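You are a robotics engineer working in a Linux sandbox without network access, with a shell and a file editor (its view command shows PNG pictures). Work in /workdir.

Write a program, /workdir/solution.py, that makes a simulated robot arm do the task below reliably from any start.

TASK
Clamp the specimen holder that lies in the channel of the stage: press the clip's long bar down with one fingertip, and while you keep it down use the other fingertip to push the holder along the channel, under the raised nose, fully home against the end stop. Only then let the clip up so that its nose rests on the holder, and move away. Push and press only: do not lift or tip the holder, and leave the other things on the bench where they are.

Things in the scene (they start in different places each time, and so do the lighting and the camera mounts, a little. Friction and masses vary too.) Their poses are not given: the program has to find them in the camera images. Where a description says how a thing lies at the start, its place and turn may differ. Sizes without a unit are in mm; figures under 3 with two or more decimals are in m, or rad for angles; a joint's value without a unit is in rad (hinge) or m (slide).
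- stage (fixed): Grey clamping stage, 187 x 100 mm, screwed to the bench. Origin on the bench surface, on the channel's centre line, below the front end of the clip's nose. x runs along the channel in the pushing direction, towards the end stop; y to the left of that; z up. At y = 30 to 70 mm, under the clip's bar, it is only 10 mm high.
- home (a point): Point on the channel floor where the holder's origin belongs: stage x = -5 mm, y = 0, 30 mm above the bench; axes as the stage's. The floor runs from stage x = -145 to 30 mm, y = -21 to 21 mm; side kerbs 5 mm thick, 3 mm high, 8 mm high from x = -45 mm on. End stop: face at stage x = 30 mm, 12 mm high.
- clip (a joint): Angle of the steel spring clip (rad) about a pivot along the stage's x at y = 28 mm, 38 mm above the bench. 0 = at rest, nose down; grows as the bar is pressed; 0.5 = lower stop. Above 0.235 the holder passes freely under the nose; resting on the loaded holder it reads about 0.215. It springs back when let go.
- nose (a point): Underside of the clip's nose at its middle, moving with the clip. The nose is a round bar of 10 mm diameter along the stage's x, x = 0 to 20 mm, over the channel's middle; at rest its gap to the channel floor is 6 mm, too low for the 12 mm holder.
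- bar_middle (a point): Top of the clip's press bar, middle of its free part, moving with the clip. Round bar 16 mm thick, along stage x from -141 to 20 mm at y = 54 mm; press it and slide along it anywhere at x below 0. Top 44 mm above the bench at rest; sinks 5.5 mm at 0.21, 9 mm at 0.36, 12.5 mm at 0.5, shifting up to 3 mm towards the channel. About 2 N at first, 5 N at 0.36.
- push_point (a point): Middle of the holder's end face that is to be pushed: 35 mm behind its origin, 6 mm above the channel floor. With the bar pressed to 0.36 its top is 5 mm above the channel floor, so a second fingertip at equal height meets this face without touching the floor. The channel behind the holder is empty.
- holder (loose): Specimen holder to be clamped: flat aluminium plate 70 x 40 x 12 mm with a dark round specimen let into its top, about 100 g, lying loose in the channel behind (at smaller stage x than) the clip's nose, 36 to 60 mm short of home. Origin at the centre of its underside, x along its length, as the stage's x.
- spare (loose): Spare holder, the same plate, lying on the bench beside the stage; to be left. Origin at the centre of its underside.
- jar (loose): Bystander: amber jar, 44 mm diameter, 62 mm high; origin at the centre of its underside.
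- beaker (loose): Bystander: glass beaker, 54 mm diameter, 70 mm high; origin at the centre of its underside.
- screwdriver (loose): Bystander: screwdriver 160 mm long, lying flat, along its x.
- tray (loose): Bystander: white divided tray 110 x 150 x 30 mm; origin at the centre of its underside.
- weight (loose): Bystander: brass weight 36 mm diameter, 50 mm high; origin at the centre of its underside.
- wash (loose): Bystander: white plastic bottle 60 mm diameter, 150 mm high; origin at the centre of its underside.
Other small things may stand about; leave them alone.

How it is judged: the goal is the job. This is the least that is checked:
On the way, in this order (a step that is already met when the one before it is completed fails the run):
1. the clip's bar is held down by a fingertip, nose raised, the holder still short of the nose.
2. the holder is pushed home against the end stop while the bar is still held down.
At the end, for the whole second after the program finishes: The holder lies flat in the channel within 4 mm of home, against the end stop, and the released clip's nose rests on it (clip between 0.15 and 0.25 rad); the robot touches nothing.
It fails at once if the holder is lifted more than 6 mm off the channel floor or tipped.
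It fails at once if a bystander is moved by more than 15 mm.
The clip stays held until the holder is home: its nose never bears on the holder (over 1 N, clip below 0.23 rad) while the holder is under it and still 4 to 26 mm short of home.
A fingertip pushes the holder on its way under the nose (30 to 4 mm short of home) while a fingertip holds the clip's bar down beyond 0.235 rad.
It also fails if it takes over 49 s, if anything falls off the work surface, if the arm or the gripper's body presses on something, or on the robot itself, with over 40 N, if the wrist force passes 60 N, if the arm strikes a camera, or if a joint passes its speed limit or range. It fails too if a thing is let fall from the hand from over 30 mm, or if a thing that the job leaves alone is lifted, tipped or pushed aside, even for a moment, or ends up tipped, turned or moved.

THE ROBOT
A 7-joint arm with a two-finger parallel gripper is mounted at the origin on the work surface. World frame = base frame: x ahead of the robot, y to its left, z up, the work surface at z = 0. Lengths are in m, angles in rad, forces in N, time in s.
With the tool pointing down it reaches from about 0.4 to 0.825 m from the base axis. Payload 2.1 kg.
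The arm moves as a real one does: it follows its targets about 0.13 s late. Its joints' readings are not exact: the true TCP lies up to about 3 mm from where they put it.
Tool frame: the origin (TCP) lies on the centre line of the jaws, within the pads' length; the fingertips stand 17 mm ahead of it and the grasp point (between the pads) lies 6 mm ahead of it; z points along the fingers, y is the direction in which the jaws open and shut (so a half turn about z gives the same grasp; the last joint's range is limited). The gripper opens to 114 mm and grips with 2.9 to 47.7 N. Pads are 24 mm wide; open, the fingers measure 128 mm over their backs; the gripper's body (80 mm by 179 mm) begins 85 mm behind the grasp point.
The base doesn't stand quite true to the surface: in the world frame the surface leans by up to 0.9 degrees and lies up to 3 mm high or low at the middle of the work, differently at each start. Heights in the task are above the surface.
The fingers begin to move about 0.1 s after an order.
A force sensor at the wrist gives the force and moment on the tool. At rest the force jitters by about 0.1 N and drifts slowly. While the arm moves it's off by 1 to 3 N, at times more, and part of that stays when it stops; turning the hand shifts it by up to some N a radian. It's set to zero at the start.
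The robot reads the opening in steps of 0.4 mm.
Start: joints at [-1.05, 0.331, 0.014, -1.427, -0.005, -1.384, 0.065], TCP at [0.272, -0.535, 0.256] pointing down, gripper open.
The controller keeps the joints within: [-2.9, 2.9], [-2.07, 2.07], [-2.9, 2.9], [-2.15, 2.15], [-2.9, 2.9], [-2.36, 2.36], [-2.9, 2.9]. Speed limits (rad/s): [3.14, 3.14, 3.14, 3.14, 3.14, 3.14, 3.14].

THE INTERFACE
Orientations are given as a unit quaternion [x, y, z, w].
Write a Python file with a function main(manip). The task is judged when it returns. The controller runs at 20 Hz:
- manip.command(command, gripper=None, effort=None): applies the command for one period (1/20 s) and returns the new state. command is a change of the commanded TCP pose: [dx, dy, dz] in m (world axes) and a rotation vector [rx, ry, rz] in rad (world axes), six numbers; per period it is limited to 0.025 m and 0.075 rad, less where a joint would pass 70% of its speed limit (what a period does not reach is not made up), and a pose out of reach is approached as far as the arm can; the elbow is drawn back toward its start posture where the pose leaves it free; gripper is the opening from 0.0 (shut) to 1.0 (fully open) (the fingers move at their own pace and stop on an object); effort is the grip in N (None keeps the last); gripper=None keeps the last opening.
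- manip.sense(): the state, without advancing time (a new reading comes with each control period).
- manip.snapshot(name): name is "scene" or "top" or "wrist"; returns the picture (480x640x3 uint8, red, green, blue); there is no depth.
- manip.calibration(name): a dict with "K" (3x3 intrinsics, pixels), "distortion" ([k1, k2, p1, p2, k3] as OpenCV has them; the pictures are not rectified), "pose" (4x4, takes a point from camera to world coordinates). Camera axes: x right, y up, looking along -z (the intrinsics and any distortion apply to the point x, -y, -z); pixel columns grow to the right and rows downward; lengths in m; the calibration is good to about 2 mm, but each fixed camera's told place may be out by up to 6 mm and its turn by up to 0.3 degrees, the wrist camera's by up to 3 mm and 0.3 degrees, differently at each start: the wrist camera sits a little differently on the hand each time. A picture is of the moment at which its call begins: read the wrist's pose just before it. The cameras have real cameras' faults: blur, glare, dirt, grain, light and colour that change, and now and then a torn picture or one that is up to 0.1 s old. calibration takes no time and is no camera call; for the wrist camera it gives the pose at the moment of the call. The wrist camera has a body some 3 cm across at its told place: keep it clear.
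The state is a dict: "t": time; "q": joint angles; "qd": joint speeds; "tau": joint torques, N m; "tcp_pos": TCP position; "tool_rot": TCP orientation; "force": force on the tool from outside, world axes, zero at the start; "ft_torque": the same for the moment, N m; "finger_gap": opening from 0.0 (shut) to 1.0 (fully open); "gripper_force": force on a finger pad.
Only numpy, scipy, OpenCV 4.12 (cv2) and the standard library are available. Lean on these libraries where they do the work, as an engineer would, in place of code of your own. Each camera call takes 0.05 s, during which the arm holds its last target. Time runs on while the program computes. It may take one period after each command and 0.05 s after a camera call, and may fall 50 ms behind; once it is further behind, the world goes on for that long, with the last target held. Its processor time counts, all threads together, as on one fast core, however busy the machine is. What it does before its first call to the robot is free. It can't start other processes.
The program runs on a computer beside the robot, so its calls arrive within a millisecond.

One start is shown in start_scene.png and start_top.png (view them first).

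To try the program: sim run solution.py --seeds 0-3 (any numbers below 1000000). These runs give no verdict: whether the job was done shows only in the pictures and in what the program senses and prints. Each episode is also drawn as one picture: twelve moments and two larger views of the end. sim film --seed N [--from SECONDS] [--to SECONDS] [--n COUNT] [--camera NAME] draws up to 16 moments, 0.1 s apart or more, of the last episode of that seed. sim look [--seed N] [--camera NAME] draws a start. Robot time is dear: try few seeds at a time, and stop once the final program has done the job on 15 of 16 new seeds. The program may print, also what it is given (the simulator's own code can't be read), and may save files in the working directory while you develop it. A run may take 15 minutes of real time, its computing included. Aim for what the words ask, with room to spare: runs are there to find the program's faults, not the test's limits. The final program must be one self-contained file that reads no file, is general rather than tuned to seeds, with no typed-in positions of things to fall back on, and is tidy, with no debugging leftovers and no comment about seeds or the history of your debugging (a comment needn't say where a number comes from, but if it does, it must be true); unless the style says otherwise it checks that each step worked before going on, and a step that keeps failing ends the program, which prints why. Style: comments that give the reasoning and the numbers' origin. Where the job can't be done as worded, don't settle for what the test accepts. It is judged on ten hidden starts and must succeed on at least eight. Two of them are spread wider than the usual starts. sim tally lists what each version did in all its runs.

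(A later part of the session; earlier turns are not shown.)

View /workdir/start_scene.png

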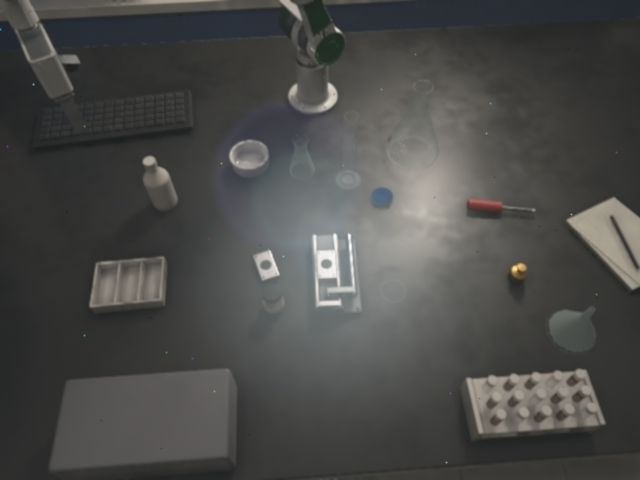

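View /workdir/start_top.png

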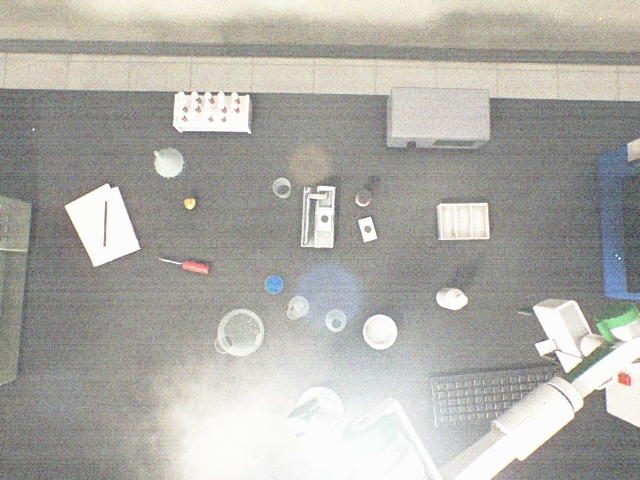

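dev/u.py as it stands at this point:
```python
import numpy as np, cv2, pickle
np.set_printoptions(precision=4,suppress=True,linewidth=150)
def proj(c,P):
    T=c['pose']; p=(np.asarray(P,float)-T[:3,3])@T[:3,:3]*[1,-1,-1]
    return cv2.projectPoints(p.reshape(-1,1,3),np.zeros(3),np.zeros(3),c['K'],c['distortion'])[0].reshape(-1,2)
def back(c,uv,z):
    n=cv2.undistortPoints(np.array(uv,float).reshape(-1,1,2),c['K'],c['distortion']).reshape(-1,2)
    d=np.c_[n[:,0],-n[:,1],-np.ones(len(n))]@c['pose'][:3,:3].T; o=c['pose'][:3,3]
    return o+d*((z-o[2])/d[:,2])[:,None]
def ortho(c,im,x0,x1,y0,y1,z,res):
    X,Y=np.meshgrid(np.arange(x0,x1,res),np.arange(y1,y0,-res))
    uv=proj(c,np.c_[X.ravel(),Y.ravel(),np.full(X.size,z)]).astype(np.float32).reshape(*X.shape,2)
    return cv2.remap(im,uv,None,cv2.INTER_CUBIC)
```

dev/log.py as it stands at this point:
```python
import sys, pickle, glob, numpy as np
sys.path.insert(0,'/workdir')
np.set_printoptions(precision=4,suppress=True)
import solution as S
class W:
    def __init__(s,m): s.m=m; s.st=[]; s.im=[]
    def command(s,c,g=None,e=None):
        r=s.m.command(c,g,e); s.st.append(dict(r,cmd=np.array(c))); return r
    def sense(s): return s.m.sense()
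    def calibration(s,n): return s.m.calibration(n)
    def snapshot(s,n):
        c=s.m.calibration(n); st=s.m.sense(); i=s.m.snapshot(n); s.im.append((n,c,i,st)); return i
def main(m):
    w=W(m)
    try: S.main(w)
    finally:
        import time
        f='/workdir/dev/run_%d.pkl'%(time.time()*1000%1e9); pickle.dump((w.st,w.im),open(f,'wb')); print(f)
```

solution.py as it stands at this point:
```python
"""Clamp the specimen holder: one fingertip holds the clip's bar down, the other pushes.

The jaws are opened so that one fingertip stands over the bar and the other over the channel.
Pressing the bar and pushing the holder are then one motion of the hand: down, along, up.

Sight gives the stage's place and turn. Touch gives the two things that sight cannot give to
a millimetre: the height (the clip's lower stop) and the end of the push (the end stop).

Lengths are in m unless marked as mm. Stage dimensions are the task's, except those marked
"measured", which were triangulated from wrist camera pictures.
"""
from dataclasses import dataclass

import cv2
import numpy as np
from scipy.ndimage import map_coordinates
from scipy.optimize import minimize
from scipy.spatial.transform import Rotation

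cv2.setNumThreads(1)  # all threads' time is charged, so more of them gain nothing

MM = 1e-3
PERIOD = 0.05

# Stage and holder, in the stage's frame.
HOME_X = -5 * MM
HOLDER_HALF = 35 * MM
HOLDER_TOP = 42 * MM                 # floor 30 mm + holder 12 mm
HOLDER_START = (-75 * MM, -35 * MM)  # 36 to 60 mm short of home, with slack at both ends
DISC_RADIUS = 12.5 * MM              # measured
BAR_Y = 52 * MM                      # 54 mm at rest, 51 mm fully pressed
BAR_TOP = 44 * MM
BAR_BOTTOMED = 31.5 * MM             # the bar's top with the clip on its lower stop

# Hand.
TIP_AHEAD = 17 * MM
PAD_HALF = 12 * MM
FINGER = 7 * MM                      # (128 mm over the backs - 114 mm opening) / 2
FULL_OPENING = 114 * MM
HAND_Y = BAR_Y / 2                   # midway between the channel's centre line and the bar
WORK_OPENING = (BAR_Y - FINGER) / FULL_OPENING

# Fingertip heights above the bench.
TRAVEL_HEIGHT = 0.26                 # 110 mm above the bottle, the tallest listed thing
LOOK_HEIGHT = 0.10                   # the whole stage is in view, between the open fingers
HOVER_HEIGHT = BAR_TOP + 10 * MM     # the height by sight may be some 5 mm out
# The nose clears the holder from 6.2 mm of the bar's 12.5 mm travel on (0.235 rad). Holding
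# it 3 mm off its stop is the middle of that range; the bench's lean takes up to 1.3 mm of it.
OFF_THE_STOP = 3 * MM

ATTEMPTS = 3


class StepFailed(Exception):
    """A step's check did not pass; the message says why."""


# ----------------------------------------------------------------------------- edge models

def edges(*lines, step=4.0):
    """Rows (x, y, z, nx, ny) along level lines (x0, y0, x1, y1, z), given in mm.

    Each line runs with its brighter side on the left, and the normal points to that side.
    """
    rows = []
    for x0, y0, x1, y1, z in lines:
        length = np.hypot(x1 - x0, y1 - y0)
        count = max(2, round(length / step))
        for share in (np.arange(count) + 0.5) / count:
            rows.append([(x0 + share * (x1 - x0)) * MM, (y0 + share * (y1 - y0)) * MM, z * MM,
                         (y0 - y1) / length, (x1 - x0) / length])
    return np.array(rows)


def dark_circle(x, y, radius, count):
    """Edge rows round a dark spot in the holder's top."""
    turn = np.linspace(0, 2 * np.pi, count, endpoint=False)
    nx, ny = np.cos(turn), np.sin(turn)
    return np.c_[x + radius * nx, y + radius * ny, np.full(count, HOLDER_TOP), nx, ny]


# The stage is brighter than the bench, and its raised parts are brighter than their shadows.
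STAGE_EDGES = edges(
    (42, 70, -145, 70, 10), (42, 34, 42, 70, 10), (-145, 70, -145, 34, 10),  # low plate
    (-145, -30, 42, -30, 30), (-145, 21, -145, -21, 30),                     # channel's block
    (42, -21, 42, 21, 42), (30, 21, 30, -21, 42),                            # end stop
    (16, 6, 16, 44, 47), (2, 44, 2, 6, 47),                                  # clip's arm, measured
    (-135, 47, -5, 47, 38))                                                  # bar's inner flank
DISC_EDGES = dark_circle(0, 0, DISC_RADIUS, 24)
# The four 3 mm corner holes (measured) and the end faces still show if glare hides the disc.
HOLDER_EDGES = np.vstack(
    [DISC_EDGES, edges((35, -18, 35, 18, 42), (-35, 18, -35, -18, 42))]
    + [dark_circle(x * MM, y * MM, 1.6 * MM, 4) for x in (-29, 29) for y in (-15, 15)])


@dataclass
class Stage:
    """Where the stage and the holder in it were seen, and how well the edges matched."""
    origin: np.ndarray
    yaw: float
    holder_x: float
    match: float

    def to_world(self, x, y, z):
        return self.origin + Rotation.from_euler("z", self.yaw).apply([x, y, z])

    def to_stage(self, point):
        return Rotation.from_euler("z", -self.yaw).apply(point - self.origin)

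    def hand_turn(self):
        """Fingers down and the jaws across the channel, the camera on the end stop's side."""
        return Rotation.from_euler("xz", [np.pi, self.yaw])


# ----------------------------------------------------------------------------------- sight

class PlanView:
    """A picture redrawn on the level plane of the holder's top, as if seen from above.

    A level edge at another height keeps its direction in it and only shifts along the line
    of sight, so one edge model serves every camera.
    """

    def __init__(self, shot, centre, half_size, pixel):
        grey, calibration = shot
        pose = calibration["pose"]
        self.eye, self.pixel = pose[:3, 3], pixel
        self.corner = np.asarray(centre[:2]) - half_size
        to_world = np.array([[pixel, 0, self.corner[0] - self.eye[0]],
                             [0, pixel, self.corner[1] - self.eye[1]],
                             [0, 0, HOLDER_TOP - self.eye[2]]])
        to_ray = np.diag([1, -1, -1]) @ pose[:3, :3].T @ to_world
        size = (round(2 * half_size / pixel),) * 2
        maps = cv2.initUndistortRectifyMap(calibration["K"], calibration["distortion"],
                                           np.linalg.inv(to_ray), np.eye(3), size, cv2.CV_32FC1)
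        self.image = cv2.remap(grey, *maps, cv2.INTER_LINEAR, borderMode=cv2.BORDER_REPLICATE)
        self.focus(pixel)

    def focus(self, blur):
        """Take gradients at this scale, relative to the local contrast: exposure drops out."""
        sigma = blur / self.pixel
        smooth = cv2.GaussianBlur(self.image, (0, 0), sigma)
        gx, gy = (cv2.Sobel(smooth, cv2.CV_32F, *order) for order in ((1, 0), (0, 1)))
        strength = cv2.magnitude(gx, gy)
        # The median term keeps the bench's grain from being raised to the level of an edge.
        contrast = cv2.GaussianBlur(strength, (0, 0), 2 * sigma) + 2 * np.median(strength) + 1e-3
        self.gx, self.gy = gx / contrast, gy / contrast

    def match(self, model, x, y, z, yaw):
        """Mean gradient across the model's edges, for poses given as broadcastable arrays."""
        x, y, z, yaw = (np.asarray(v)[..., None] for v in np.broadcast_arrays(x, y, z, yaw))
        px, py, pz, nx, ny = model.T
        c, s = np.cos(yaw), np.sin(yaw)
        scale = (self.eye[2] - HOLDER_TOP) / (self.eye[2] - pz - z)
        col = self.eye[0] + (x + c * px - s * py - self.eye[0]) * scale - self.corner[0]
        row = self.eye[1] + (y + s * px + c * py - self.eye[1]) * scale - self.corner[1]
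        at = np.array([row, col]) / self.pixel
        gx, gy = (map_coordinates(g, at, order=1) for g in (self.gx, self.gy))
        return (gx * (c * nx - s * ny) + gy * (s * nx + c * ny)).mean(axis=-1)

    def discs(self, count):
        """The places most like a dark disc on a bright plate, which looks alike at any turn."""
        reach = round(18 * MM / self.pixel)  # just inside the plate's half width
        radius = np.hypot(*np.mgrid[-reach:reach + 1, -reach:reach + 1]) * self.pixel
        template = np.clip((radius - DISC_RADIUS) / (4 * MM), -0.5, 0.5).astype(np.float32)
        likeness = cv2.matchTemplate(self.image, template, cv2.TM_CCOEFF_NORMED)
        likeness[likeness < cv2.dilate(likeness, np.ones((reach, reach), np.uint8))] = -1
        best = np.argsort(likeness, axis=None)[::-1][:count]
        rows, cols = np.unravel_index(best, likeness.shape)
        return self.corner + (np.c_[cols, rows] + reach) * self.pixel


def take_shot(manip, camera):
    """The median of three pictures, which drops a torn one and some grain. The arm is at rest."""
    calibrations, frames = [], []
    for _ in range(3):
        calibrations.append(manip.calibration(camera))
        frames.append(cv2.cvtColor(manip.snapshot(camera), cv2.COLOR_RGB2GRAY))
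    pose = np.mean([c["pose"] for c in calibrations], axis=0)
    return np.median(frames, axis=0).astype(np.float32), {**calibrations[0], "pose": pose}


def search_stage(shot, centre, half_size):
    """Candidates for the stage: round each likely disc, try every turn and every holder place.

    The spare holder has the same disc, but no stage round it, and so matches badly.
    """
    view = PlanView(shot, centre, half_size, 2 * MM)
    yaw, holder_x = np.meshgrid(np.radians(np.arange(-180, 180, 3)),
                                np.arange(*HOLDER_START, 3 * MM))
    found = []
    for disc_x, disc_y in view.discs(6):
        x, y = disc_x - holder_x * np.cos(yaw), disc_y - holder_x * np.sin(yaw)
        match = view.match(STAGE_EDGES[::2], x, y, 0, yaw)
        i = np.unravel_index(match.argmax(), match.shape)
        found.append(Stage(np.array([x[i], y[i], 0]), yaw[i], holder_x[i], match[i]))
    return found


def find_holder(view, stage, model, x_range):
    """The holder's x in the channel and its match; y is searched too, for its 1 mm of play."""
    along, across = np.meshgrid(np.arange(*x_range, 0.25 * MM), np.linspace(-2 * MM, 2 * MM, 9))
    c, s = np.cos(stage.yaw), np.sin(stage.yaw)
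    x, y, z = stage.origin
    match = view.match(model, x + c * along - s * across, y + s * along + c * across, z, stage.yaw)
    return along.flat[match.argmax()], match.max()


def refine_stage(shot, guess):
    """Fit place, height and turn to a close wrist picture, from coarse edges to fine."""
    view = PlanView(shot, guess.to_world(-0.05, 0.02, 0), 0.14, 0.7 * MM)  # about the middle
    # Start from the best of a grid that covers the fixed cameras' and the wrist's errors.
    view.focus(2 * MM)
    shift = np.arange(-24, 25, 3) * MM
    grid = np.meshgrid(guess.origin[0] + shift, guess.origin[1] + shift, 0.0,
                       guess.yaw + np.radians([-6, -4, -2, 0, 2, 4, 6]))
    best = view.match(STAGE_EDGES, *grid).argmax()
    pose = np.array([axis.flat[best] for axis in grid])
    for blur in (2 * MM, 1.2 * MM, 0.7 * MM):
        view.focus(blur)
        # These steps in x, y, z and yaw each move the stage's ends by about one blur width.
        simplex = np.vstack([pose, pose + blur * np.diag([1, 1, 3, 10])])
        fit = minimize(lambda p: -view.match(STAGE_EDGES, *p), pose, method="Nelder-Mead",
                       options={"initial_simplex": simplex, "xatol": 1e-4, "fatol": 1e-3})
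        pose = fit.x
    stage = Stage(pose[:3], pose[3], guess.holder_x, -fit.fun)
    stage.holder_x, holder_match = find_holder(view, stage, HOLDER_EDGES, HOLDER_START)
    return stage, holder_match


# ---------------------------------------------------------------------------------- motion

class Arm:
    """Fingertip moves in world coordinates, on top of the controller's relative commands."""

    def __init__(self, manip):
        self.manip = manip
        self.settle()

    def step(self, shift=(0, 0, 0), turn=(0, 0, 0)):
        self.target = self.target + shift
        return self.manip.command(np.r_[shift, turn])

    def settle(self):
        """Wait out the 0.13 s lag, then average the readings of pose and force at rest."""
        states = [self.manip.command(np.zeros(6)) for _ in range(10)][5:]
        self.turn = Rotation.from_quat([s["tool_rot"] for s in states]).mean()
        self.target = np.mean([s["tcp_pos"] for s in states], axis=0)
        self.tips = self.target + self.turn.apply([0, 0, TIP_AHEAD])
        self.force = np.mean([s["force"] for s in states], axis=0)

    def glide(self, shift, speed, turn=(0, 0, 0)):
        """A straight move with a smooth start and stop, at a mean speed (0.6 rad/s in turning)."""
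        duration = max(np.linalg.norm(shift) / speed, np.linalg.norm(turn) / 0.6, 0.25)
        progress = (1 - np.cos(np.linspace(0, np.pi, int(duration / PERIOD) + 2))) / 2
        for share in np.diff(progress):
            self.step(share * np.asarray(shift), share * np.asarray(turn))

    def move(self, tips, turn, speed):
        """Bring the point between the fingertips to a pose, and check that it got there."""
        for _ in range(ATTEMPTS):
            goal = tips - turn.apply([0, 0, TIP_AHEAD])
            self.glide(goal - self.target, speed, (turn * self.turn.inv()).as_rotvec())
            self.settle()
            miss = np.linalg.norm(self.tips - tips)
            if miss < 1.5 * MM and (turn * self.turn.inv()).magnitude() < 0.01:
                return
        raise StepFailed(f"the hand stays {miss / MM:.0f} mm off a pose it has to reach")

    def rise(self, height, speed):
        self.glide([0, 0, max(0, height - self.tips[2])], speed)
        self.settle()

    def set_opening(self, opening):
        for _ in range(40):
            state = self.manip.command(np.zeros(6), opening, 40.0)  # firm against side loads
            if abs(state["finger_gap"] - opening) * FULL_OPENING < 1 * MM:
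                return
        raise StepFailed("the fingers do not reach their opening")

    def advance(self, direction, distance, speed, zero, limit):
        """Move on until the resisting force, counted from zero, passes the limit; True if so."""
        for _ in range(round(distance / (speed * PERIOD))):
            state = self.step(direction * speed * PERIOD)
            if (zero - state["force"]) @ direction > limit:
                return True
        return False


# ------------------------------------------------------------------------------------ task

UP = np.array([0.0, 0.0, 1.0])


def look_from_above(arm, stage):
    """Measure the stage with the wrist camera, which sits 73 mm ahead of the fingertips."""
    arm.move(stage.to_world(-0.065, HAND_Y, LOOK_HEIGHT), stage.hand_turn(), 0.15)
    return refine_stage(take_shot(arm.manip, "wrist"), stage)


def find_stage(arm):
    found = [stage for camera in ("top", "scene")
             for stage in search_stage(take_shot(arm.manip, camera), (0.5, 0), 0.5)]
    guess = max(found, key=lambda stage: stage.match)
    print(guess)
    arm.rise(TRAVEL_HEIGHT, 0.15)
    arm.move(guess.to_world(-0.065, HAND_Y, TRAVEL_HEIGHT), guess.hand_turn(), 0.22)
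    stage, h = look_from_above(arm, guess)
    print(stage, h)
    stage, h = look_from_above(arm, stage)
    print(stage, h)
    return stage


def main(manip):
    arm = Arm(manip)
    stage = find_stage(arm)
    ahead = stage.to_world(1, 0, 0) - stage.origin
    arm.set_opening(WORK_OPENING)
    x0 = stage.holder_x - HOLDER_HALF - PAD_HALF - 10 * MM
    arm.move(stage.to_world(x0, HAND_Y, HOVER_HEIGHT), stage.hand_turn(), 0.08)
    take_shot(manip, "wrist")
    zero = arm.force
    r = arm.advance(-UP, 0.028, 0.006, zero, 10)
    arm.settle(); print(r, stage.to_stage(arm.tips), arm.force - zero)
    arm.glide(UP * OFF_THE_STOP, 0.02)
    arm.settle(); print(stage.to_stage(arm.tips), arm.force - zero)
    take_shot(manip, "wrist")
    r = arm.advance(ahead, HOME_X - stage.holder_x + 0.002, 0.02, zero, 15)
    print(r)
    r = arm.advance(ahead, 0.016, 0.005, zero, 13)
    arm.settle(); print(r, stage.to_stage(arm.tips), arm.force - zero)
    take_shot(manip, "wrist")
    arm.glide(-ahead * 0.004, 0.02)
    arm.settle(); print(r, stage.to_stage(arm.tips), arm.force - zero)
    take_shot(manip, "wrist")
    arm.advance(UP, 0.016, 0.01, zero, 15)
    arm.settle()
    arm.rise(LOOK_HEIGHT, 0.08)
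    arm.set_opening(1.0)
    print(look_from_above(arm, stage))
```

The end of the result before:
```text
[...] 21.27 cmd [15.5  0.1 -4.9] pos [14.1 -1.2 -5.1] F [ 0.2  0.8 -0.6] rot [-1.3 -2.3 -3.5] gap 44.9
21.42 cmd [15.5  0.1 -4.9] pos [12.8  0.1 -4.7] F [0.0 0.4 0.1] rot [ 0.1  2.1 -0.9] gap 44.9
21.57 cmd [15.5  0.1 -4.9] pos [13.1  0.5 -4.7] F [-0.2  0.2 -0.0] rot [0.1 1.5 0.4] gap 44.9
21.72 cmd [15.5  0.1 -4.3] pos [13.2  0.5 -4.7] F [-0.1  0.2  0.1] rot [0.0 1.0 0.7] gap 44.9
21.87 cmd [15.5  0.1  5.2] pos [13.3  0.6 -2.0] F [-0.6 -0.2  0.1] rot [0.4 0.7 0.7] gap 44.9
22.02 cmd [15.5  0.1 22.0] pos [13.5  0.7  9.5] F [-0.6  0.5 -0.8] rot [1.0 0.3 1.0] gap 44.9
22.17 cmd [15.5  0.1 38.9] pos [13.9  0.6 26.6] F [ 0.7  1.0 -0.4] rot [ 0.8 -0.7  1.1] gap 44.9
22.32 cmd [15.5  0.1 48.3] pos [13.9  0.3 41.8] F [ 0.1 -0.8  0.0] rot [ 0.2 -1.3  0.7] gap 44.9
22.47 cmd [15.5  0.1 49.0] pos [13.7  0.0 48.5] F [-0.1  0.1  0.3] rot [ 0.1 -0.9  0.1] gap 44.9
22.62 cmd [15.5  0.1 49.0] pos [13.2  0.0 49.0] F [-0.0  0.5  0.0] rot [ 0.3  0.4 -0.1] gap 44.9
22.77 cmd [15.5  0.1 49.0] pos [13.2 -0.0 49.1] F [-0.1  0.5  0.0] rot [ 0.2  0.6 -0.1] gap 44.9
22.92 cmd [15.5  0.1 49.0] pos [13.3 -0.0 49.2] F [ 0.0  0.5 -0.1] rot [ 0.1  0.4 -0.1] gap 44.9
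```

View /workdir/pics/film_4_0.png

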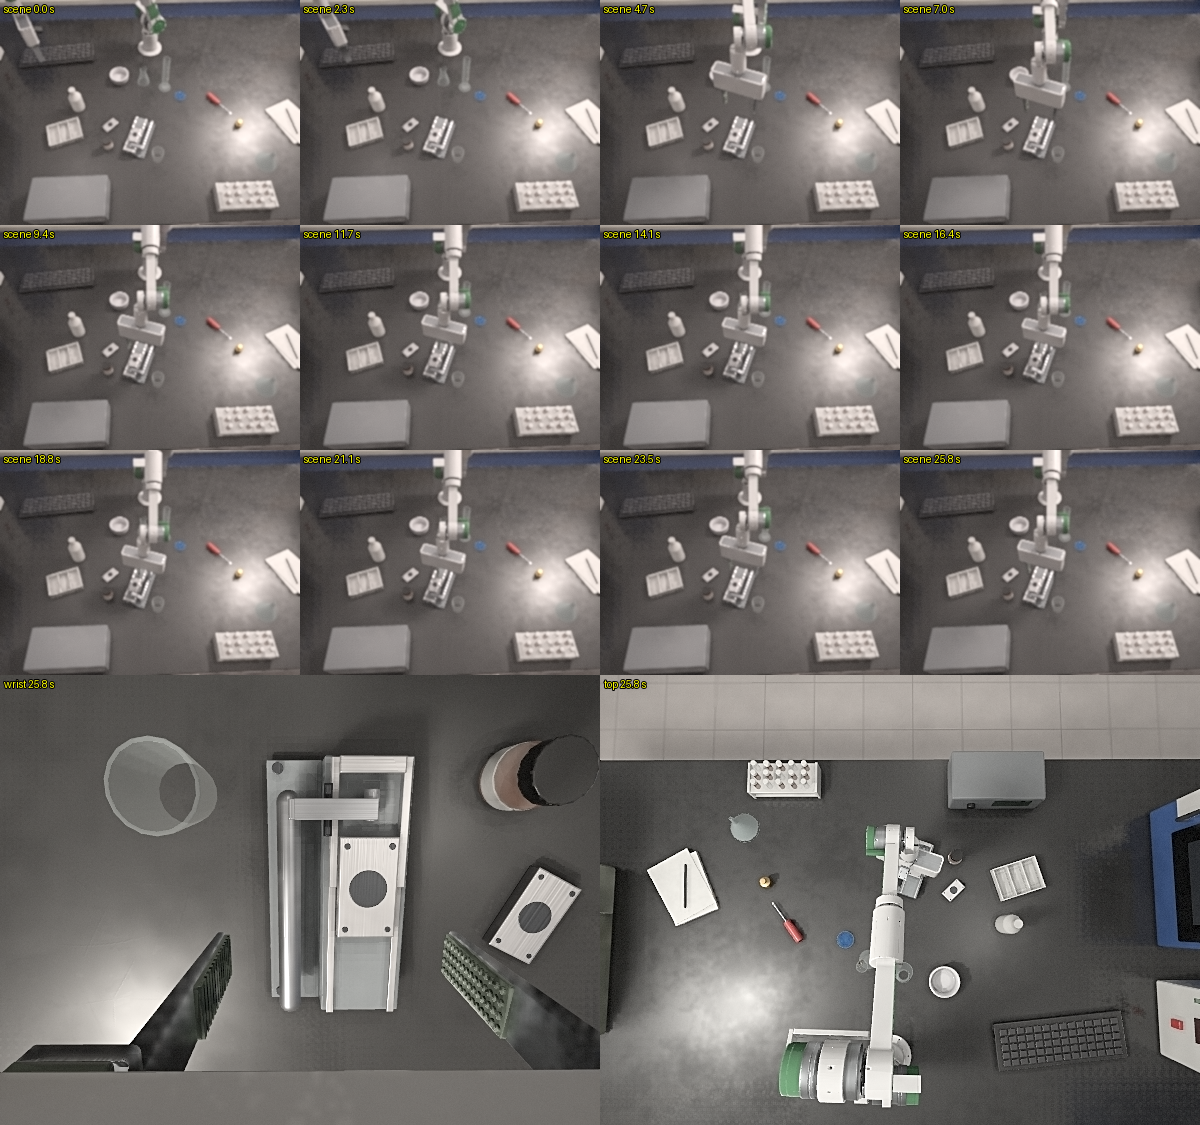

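```bash
cd /workdir/dev; cat > im.py <<'E'
import sys
from u import *
rows=[]
for f in sys.argv[2:]:
    st,im=pickle.load(open(f,'rb')); w=[x for x in im if x[0]=='wrist']
    rows.append(np.hstack([cv2.resize(w[3*int(i)+1][2][0:380,190:520,::-1],None,fx=1.4,fy=1.4) for i in sys.argv[1].split(',')]))
cv2.imwrite('a.png',np.vstack(rows))
E
python3 im.py 1,2,3 run_221534825.pkl run_221536229.pkl
```

View /workdir/dev/a.png

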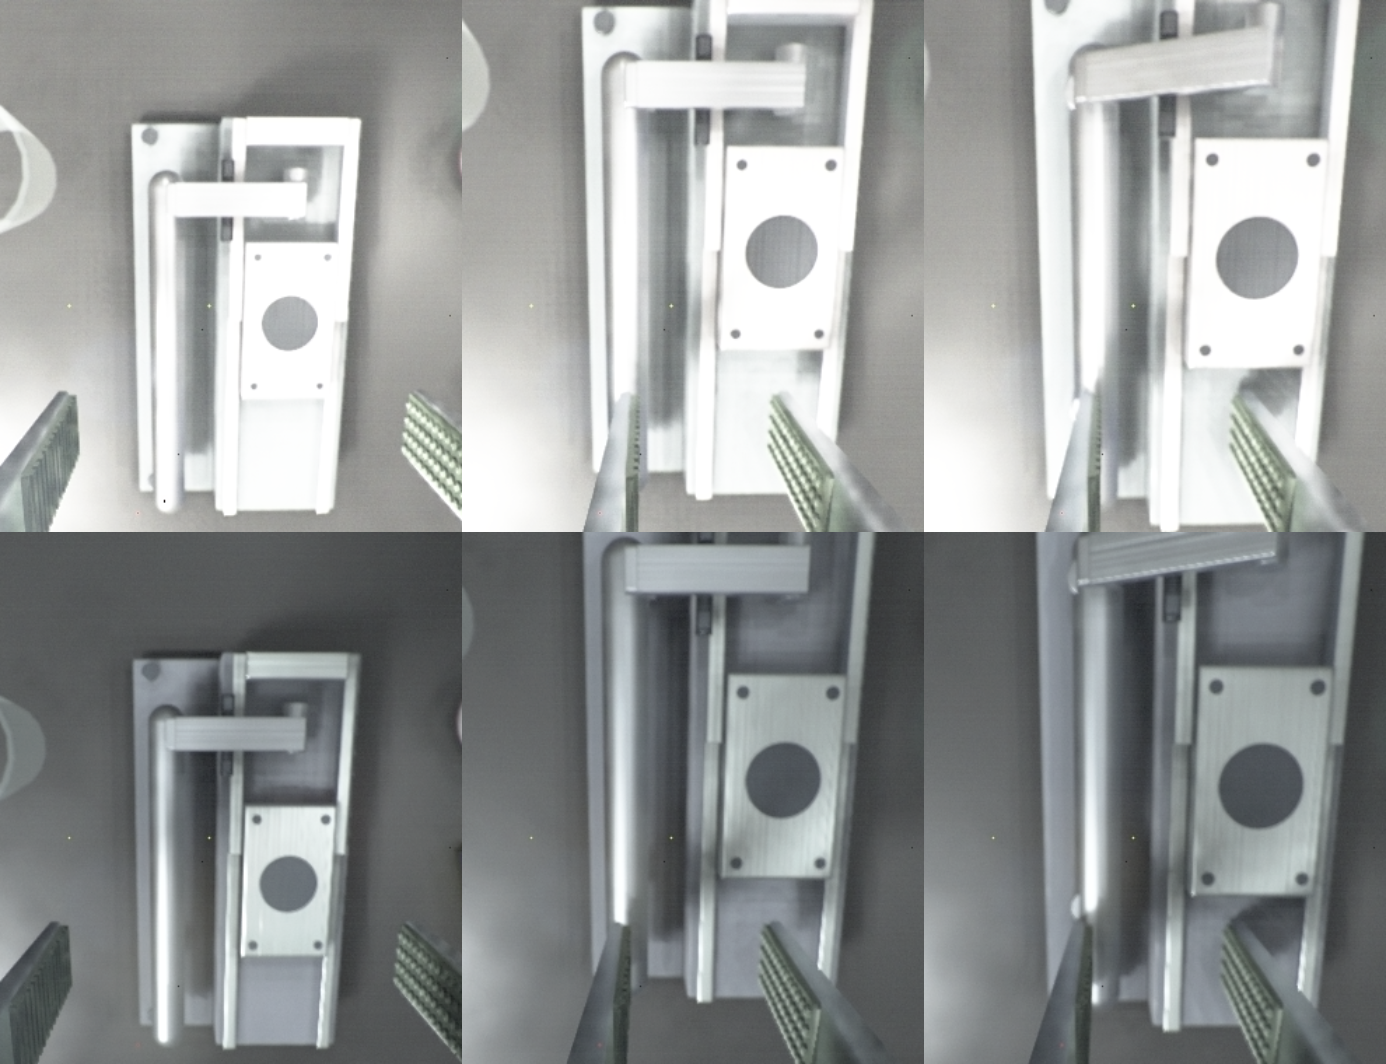

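```bash
cd /workdir/dev; cat > pad.py <<'E'
import sys
from u import *
from scipy.spatial.transform import Rotation as R
rows=[]
for f in sys.argv[1:]:
    st,im=pickle.load(open(f,'rb')); w=[x for x in im if x[0]=='wrist'][:3]
    I=np.median([x[2] for x in w],0).astype('f4'); n,c,_,s=w[1]
    G=I[...,1]-(I[...,0]+I[...,2])/2
    k=3
    A=cv2.resize(I[260:420,180:580,::-1].astype('u1'),None,fx=k,fy=k,interpolation=cv2.INTER_CUBIC)
    B=cv2.cvtColor(cv2.resize(np.clip(G*8+60,0,255)[260:420,180:580].astype('u1'),None,fx=k,fy=k,interpolation=cv2.INTER_CUBIC),cv2.COLOR_GRAY2BGR)
    for sy in (-1,1):
        P=np.array([[12,57*sy,17],[-12,57*sy,17],[-12,57*sy,-30],[12,57*sy,-30]])*1e-3
        uv=(proj(c,s['tcp_pos']+R.from_quat(s['tool_rot']).apply(P))-[180,260]+.5)*k-.5
        for X in (A,B): cv2.polylines(X,[uv.round().astype('i4')],True,(0,0,255))
    rows+=[A,B]
    T=np.eye(4);T[:3,:3]=R.from_quat(s['tool_rot']).as_matrix();T[:3,3]=s['tcp_pos']
    X=np.linalg.inv(T)@c['pose']; print(X[:3,3],R.from_matrix(X[:3,:3]).as_rotvec())
cv2.imwrite('a.png',np.vstack(rows))
E
python3 pad.py run_221534825.pkl run_221536229.pkl
```

View /workdir/dev/a.png

```text
[ 0.0729 -0.0196 -0.1613] [2.0889 2.0889 0.2617]
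[ 0.0729 -0.0197 -0.1613] [2.089  2.0888 0.2617]
```

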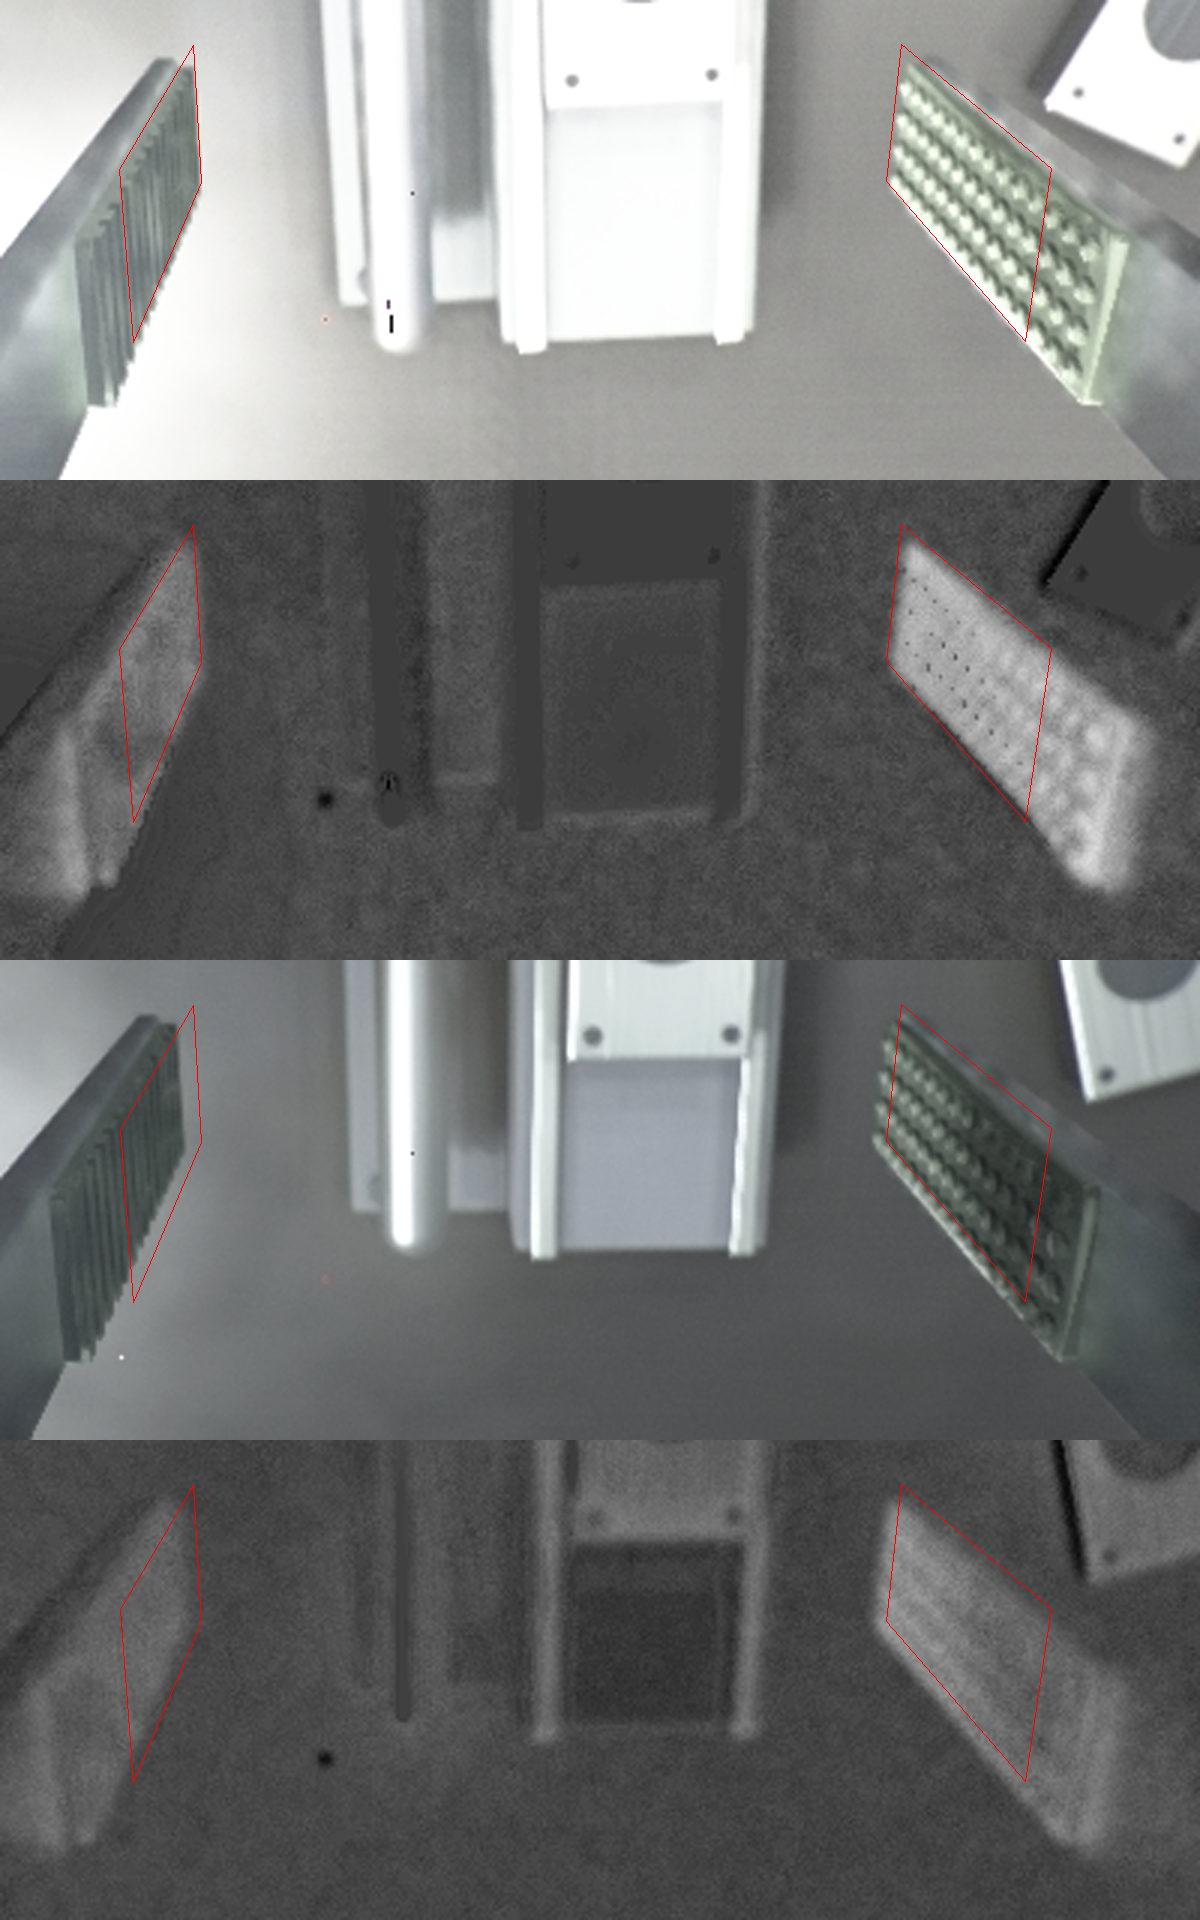

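```bash
cd /workdir/dev; cat > armfit.py <<'E'
import sys; sys.path.insert(0,'..')
from u import *
import solution as S
from scipy.optimize import minimize
def shots(f):
    st,im=pickle.load(open(f,'rb')); w=[x for x in im if x[0]=='wrist']
    return [(np.median([cv2.cvtColor(x[2],cv2.COLOR_RGB2GRAY) for x in w[i:i+3]],0).astype('f4'),w[i+1][1]) for i in range(0,len(w),3)]
ims=[]
for f,g in (('run_221534825.pkl',(.657,-.103,-.33)),('run_221536229.pkl',(.618,.026,.325))):
    sh=shots(f); st,_=S.refine_stage(sh[1],S.Stage(np.array([g[0],g[1],0]),g[2],-.05,0))
    row=[]
    for k,a in ((1,0),(2,0),(3,.5)):
        I=cv2.cvtColor(sh[k][0].astype('u1'),cv2.COLOR_GRAY2BGR)
        pts=[]
        for x in (2,16):
            for y in (-3.5,24,51):
                dy,dz=y-28,47-38
                pts.append(st.to_world(x*1e-3,(28+dy*np.cos(a)+dz*np.sin(a))*1e-3,(38-dy*np.sin(a)+dz*np.cos(a))*1e-3))
        uv=proj(sh[k][1],pts); c=uv.mean(0).astype(int); r0=max(c[1]-45,0); c0=c[0]-100
        I=cv2.resize(I[r0:r0+90,c0:c0+200],None,fx=3,fy=3,interpolation=cv2.INTER_CUBIC)
        for p in (uv-[c0,r0]+.5)*3-.5: cv2.circle(I,tuple(p.round().astype(int)),2,(0,0,255),-1)
        row.append(I)
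    ims.append(np.hstack(row))
cv2.imwrite('a.png',np.vstack(ims))
E
python3 armfit.py
```

View /workdir/dev/a.png

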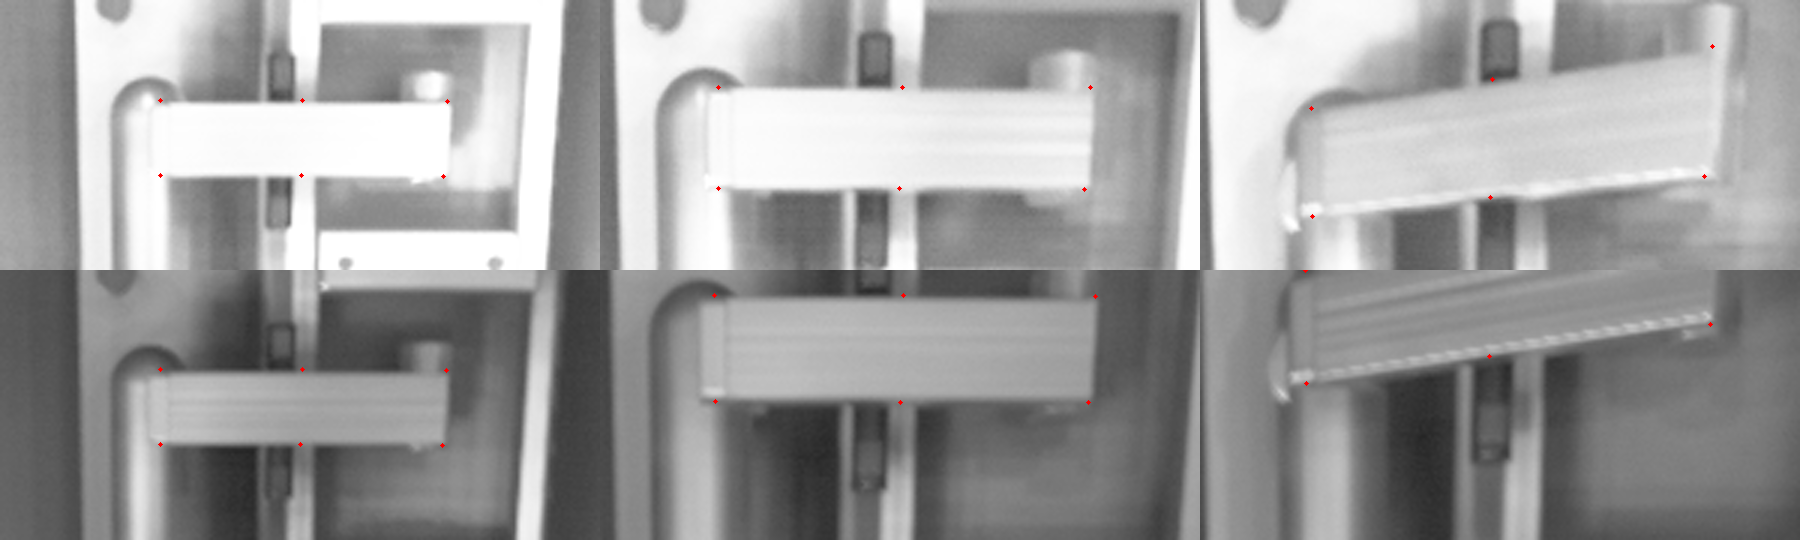

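```bash
cd /workdir; python3 - <<'E'
s=open('solution.py').read()
s=s[:s.index('# ---------------------------------------------------------------------------------- motion')]
s=s.replace('''ATTEMPTS = 3
''','''UP = np.array([0.0, 0.0, 1.0])
ATTEMPTS = 3
''')
s=s.replace('''BAR_TOP = 44 * MM
''','''PIVOT_Y, PIVOT_Z = 28 * MM, 38 * MM
BAR_TOP = 44 * MM
''')
s=s.replace('''# The stage is brighter than the bench, and its raised parts are brighter than their shadows.
STAGE_EDGES = edges(
''','''# The stage is brighter than the bench, and its raised parts are brighter than their shadows.
# The clip's flat arm, from the bar over the pivot to the nose, was measured.
CLIP_ARM = ((16, 0, 16, 44, 47), (2, 44, 2, 0, 47))
CLIP_EDGES = edges(*CLIP_ARM, step=2.0)
STAGE_EDGES = edges(
''')
s=s.replace('''    (16, 6, 16, 44, 47), (2, 44, 2, 6, 47),                                  # clip's arm, measured
    (-135, 47, -5, 47, 38))                                                  # bar's inner flank
DISC_EDGES = dark_circle(0, 0, DISC_RADIUS, 24)
''','''    (-135, 47, -5, 47, 38),                                                  # bar's inner flank
    *CLIP_ARM)
''')
s=s.replace("[DISC_EDGES, edges(","[dark_circle(0, 0, DISC_RADIUS, 24), edges(")
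s=s.replace('''for x in (-29, 29) for y in (-15, 15)])
''','''for x in (-29, 29) for y in (-15, 15)])
HOLDER_REAR_EDGES = HOLDER_EDGES[HOLDER_EDGES[:, 0] < 0]  # at home the clip hides the front half
# The tip edges of the open pads, about the point between them; "brighter" here means greener.
PAD_EDGES = edges((-9, 57, 7, 57, 0), (7, -57, -9, -57, 0), step=0.7)
''')
s=s.replace('''    match: float

    def to_world''','''    match: float
    hand_y: float = HAND_Y  # where to aim the hand, allowing for the wrist camera's seat

    @property
    def ahead(self):
        return np.array([np.cos(self.yaw), np.sin(self.yaw), 0])

    def to_world''')
s=s.replace('''    def __init__(self, shot, centre, half_size, pixel):
        grey, calibration = shot
''','''    def __init__(self, shot, centre, half_size, pixel, channel=BRIGHTNESS):
        picture, calibration = shot
''')
s=s.replace('''        self.image = cv2.remap(grey, *maps, cv2.INTER_LINEAR, borderMode=cv2.BORDER_REPLICATE)
''','''        self.image = cv2.remap(picture @ channel, *maps, cv2.INTER_LINEAR,
                               borderMode=cv2.BORDER_REPLICATE)
''')
s=s.replace('''- sight

class''','''- sight

BRIGHTNESS = np.float32([0.3, 0.59, 0.11])
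GREENNESS = np.float32([-0.5, 1.0, -0.5])

# Least match that counts as seen. In trials the true things scored about 1 or more, and the
# best wrong place 0.6 at most.
STAGE_SEEN = 0.7
DETAIL_SEEN = 0.4


class''')
s=s.replace("frames.append(cv2.cvtColor(manip.snapshot(camera), cv2.COLOR_RGB2GRAY))","frames.append(manip.snapshot(camera))")
s=s[:s.index('def find_holder(')]
s+='''def close_view(shot, stage, channel=BRIGHTNESS):
    """The stage and its margin at about the wrist camera's own resolution."""
    return PlanView(shot, stage.to_world(-0.05, 0.02, 0), 0.14, 0.7 * MM, channel)


def refine_stage(view, guess):
    """Fit place, height and turn to a close wrist picture, from coarse edges to fine."""
    # Start from the best of a grid that covers the fixed cameras' and the wrist's errors.
    view.focus(2 * MM)
    shift = np.arange(-24, 25, 3) * MM
    grid = np.meshgrid(guess.origin[0] + shift, guess.origin[1] + shift, 0.0,
                       guess.yaw + np.radians([-6, -4, -2, 0, 2, 4, 6]))
    best = view.match(STAGE_EDGES, *grid).argmax()
    pose = np.array([axis.flat[best] for axis in grid])
    for blur in (2 * MM, 1.2 * MM, 0.7 * MM):
        view.focus(blur)
        # These steps in x, y, z and yaw each move the stage's ends by about one blur width.
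        simplex = np.vstack([pose, pose + blur * np.diag([1, 1, 3, 10])])
        fit = minimize(lambda p: -view.match(STAGE_EDGES, *p), pose, method="Nelder-Mead",
                       options={"initial_simplex": simplex, "xatol": 1e-4, "fatol": 1e-3})
        pose = fit.x
    print("DBG stage", pose, -fit.fun)
    if -fit.fun < STAGE_SEEN:
        raise StepFailed(f"the wrist camera does not see the stage (match {-fit.fun:.2f})")
    return Stage(pose[:3], pose[3], guess.holder_x, -fit.fun)


def find_holder(view, stage):
    """The holder's x in the channel; y is searched too, for its 1 mm of play."""
    along, across = np.meshgrid(np.arange(HOLDER_START[0], HOME_X + 6 * MM, 0.25 * MM),
                                np.linspace(-2 * MM, 2 * MM, 9))
    c, s = np.cos(stage.yaw), np.sin(stage.yaw)
    x, y, z = stage.origin
    match = view.match(HOLDER_EDGES, x + c * along - s * across, y + s * along + c * across,
                       z, stage.yaw)
    print("DBG holder", along.flat[match.argmax()], match.max())
    if match.max() < DETAIL_SEEN:
        raise StepFailed("the holder is not seen in the channel")
    return along.flat[match.argmax()]


def find_clip_angle(view, stage):
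    """The clip's angle, from the slant of its arm in a picture taken from behind the clip.

    The arm may slide 2 mm along x in the fit, so that only its slant decides.
    """
    angles = np.arange(-0.1, 0.6, 0.01)
    x, y, z = (stage.origin + np.linspace(-2 * MM, 2 * MM, 17)[:, None] * stage.ahead).T
    pivot = np.array([0, PIVOT_Y, PIVOT_Z])
    match = []
    for angle in angles:
        model = CLIP_EDGES.copy()
        model[:, :3] = pivot + Rotation.from_euler("x", -angle).apply(model[:, :3] - pivot)
        match.append(view.match(model, x, y, z, stage.yaw).max())
    print("DBG clip", angles[np.argmax(match)], max(match))
    if max(match) < DETAIL_SEEN:
        raise StepFailed("the clip's arm is not seen")
    return angles[np.argmax(match)]


def sideways_error(shot, stage, tips):
    """How far along the stage's y the open pads appear from where they are known to be.

    The stage appears shifted by the same error of the camera's seat. Up to 4 mm of it would
    put the 7 mm fingertip on the bar's flank, which works but pushes the hand sideways.
    """
    shift = np.arange(-5.5 * MM, 5.6 * MM, 0.1 * MM)
    x, y, z = (tips + shift[:, None] * np.cross(UP, stage.ahead)).T
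    match = close_view(shot, stage, GREENNESS).match(PAD_EDGES, x, y, z, stage.yaw)
    print("DBG pad", shift[match.argmax()], match.max())
    return shift[match.argmax()] if match.max() > DETAIL_SEEN else 0.0


# ---------------------------------------------------------------------------------- motion

class Arm:
    """Moves of the point between the fingertips, in world coordinates.

    In trials the arm gave way by about 1 mm per N along the channel, and stuck for some 3 mm
    of command when reversing. So moves in contact are steered by the pose that is read.
    """

    SERVO_GAIN = 0.15  # of the error per period: a 0.33 s response, well behind the 0.13 s lag

    def __init__(self, manip):
        self.manip = manip
        self.settle()

    def step(self, shift=(0, 0, 0), turn=(0, 0, 0)):
        state = self.manip.command(np.r_[shift, turn])
        self.turn = Rotation.from_quat(state["tool_rot"])
        self.tips = state["tcp_pos"] + self.turn.apply([0, 0, TIP_AHEAD])
        self.force = state["force"]

    def settle(self):
        """Wait out the lag, then average the force at rest."""
        forces = []
        for _ in range(9):
            self.step()
            forces.append(self.force)
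        self.force = np.mean(forces[4:], axis=0)

    def move(self, tips, turn, speed):
        """A straight move in free space, with a smooth start and stop, at a mean speed."""
        for _ in range(ATTEMPTS):
            tip = [0, 0, TIP_AHEAD]
            shift = (tips - turn.apply(tip)) - (self.tips - self.turn.apply(tip))
            spin = (turn * self.turn.inv()).as_rotvec()
            duration = max(np.linalg.norm(shift) / speed, np.linalg.norm(spin) / 0.6, 0.3)
            progress = (1 - np.cos(np.linspace(0, np.pi, int(duration / PERIOD) + 2))) / 2
            for share in np.diff(progress):
                self.step(share * shift, share * spin)
            self.settle()
            miss = np.linalg.norm(self.tips - tips)
            if miss < 3 * MM and (turn * self.turn.inv()).magnitude() < 0.015:
                return
        raise StepFailed(f"the hand stays {miss / MM:.0f} mm off a pose it has to reach")

    def advance(self, goal, direction, speed, limit):
        """Creep along the line through the goal until the goal is reached or the way is barred.

        Barred means that the force read against the direction passes the limit. Returns
        whether it was, and that force for each period. Only errors across the line are
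        corrected: along it the command runs on evenly, so a contact builds up slowly.
        """
        resistance = []
        distance = (goal - self.tips) @ direction + 40 * MM  # room for the arm's give
        for _ in range(max(1, round(distance / (speed * PERIOD)))):
            error = goal - self.tips
            across = error - (error @ direction) * direction
            self.step(direction * speed * PERIOD + self.SERVO_GAIN * across)
            resistance.append(-self.force @ direction)
            barred = resistance[-1] > limit
            if barred or (goal - self.tips) @ direction <= 0:
                return barred, resistance
        raise StepFailed("the hand does not follow its commands")

    def set_opening(self, opening):
        for _ in range(40):
            state = self.manip.command(np.zeros(6), opening, 40.0)  # firm against side loads
            if abs(state["finger_gap"] - opening) * FULL_OPENING < 1 * MM:
                return
        raise StepFailed("the fingers do not reach their opening")


# ------------------------------------------------------------------------------------ task

def rise(arm, height):
    if arm.tips[2] < height:
        arm.move(np.r_[arm.tips[:2], height], arm.turn, 0.12)


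def measure_stage(arm, guess):
    """Look closely, with the camera (73 mm ahead of the fingertips) over the clip's arm."""
    arm.move(guess.to_world(-0.065, HAND_Y, LOOK_HEIGHT), guess.hand_turn(), 0.15)
    shot = take_shot(arm.manip, "wrist")
    view = close_view(shot, guess)
    stage = refine_stage(view, guess)
    stage.holder_x = find_holder(view, stage)
    stage.hand_y = HAND_Y - sideways_error(shot, stage, arm.tips)
    return stage


def find_stage(arm):
    found = [stage for camera in ("top", "scene")
             for stage in search_stage(take_shot(arm.manip, camera), (0.5, 0), 0.5)]
    guess = max(found, key=lambda stage: stage.match)
    print("DBG", guess)
    rise(arm, TRAVEL_HEIGHT)
    arm.move(guess.to_world(-0.065, HAND_Y, TRAVEL_HEIGHT), guess.hand_turn(), 0.22)
    return measure_stage(arm, guess)


def look(arm, stage):
    view = close_view(take_shot(arm.manip, "wrist"), stage)
    return view


def main(manip):
    arm = Arm(manip)
    stage = find_stage(arm)
    ahead = stage.ahead
    arm.set_opening(WORK_OPENING)
    x0 = stage.holder_x - HOLDER_HALF - PAD_HALF - 10 * MM
    arm.move(stage.to_world(x0, stage.hand_y, HOVER_HEIGHT), stage.hand_turn(), 0.08)
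    zero = arm.force
    r, _ = arm.advance(stage.to_world(x0, stage.hand_y, BAR_BOTTOMED - 7 * MM), -UP, 0.008, zero[2] + 9.5)
    stop = stage.to_stage(arm.tips)[2]
    print(arm.manip.sense()["t"], r, stage.to_stage(arm.tips), arm.force - zero)
    hold = stop + OFF_THE_STOP
    arm.advance(stage.to_world(x0, stage.hand_y, hold - 1 * MM), UP, 0.008, np.inf)
    arm.settle(); print(stage.to_stage(arm.tips), arm.force - zero)
    find_clip_angle(look(arm, stage), stage)
    xe = HOME_X - HOLDER_HALF - PAD_HALF
    r, f = arm.advance(stage.to_world(xe - 8 * MM, stage.hand_y, hold), ahead, 0.02, 14 - zero @ ahead)
    drag = np.median(f[-15:])
    print(r, drag + zero @ ahead)
    r, f = arm.advance(stage.to_world(xe + 8 * MM, stage.hand_y, hold), ahead, 0.01, drag + 5)
    print(r, stage.to_stage(arm.tips), arm.force - zero)
    x = stage.to_stage(arm.tips)[0]
    arm.advance(stage.to_world(x - 2 * MM, stage.hand_y, hold), -ahead, 0.015, np.inf)
    arm.settle(); print(stage.to_stage(arm.tips), arm.force - zero)
    find_holder(look(arm, stage), stage)
    x = stage.to_stage(arm.tips)[0]
    arm.advance(stage.to_world(x, stage.hand_y, hold + 12 * MM), UP, 0.012, np.inf)
    arm.settle()
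    rise(arm, 0.08)
    arm.move(stage.to_world(-0.13, HAND_Y, LOOK_HEIGHT), stage.hand_turn(), 0.1)
    view = look(arm, stage)
    find_holder(view, stage); find_clip_angle(view, stage)
'''
open('solution.py','w').write(s)
E
sim run dev/log.py --seeds 0-1
```

```text
seed 0: stopped at 17.43 s: joint 5 passed its speed limit (17.43 s, 0.17 s of it while the program computed)
  peaks (forces smoothed over 0.04 s; joint_speed as a share of its limit): {'wrist_N': 58.38, 'joint_speed': 1.6}
  printed:
    DBG Stage(origin=array([ 0.662 , -0.1081,  0.    ]), yaw=np.float64(-0.3665191429188092), holder_x=np.float64(-0.04499999999999997), match=np.float64(1.2507909093363059), hand_y=0.026000000000000002)
    DBG stage [ 0.6567 -0.1029  0.0002 -0.3292] 1.2687204396843552
    DBG holder -0.04449999999999997 1.3696842002375293
    DBG pad -0.0006999999999999871 1.0005307722454087
    12.325 True [-0.101   0.0252  0.0323] [-0.2502  0.1255  9.9868]
    [-0.1029  0.0279  0.0375] [ 1.2776 -1.8741  4.0276]
    DBG clip 0.2699999999999998 1.5023554263390233
    True 8.701147210961663
    True [-0.1022  0.0373  0.0331] [-6.8853 25.4248  0.243 ]
    /workdir/dev/run_221778736.pkl
seed 1: stopped at 18.43 s: joint 5 passed its speed limit (18.43 s, 0.2 s of it while the program computed)
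  peaks (forces smoothed over 0.04 s; joint_speed as a share of its limit): {'wrist_N': 50.27, 'joint_speed': 1.47}
  printed:
    DBG Stage(origin=array([0.6134, 0.0287, 0.    ]), yaw=np.float64(0.3141592653589793), holder_x=np.float64(-0.05399999999999998), match=np.float64(1.4199836277080844), hand_y=0.026000000000000002)
    DBG stage [ 0.6184  0.0265 -0.0038  0.3253] 1.1233228483005537
    DBG holder -0.05649999999999998 1.3565845033405974
    DBG pad 0.00200000000000002 0.9296054542758208
    13.2 True [-0.1126  0.022   0.0338] [-0.9689  0.0072 10.0259]
    [-0.1131  0.0231  0.0367] [ 1.0999 -0.6332  5.2084]
    DBG clip 0.4299999999999997 0.9577182043326573
    True 7.509342639654338
    True [-0.0998  0.0353  0.0338] [-23.808   20.9871   3.8195]
    /workdir/dev/run_221782005.pkl
seed 0 drawn, picture: /workdir/pics/film_6_0.png
seed 1 drawn, picture: /workdir/pics/film_6_1.png
2 run
```

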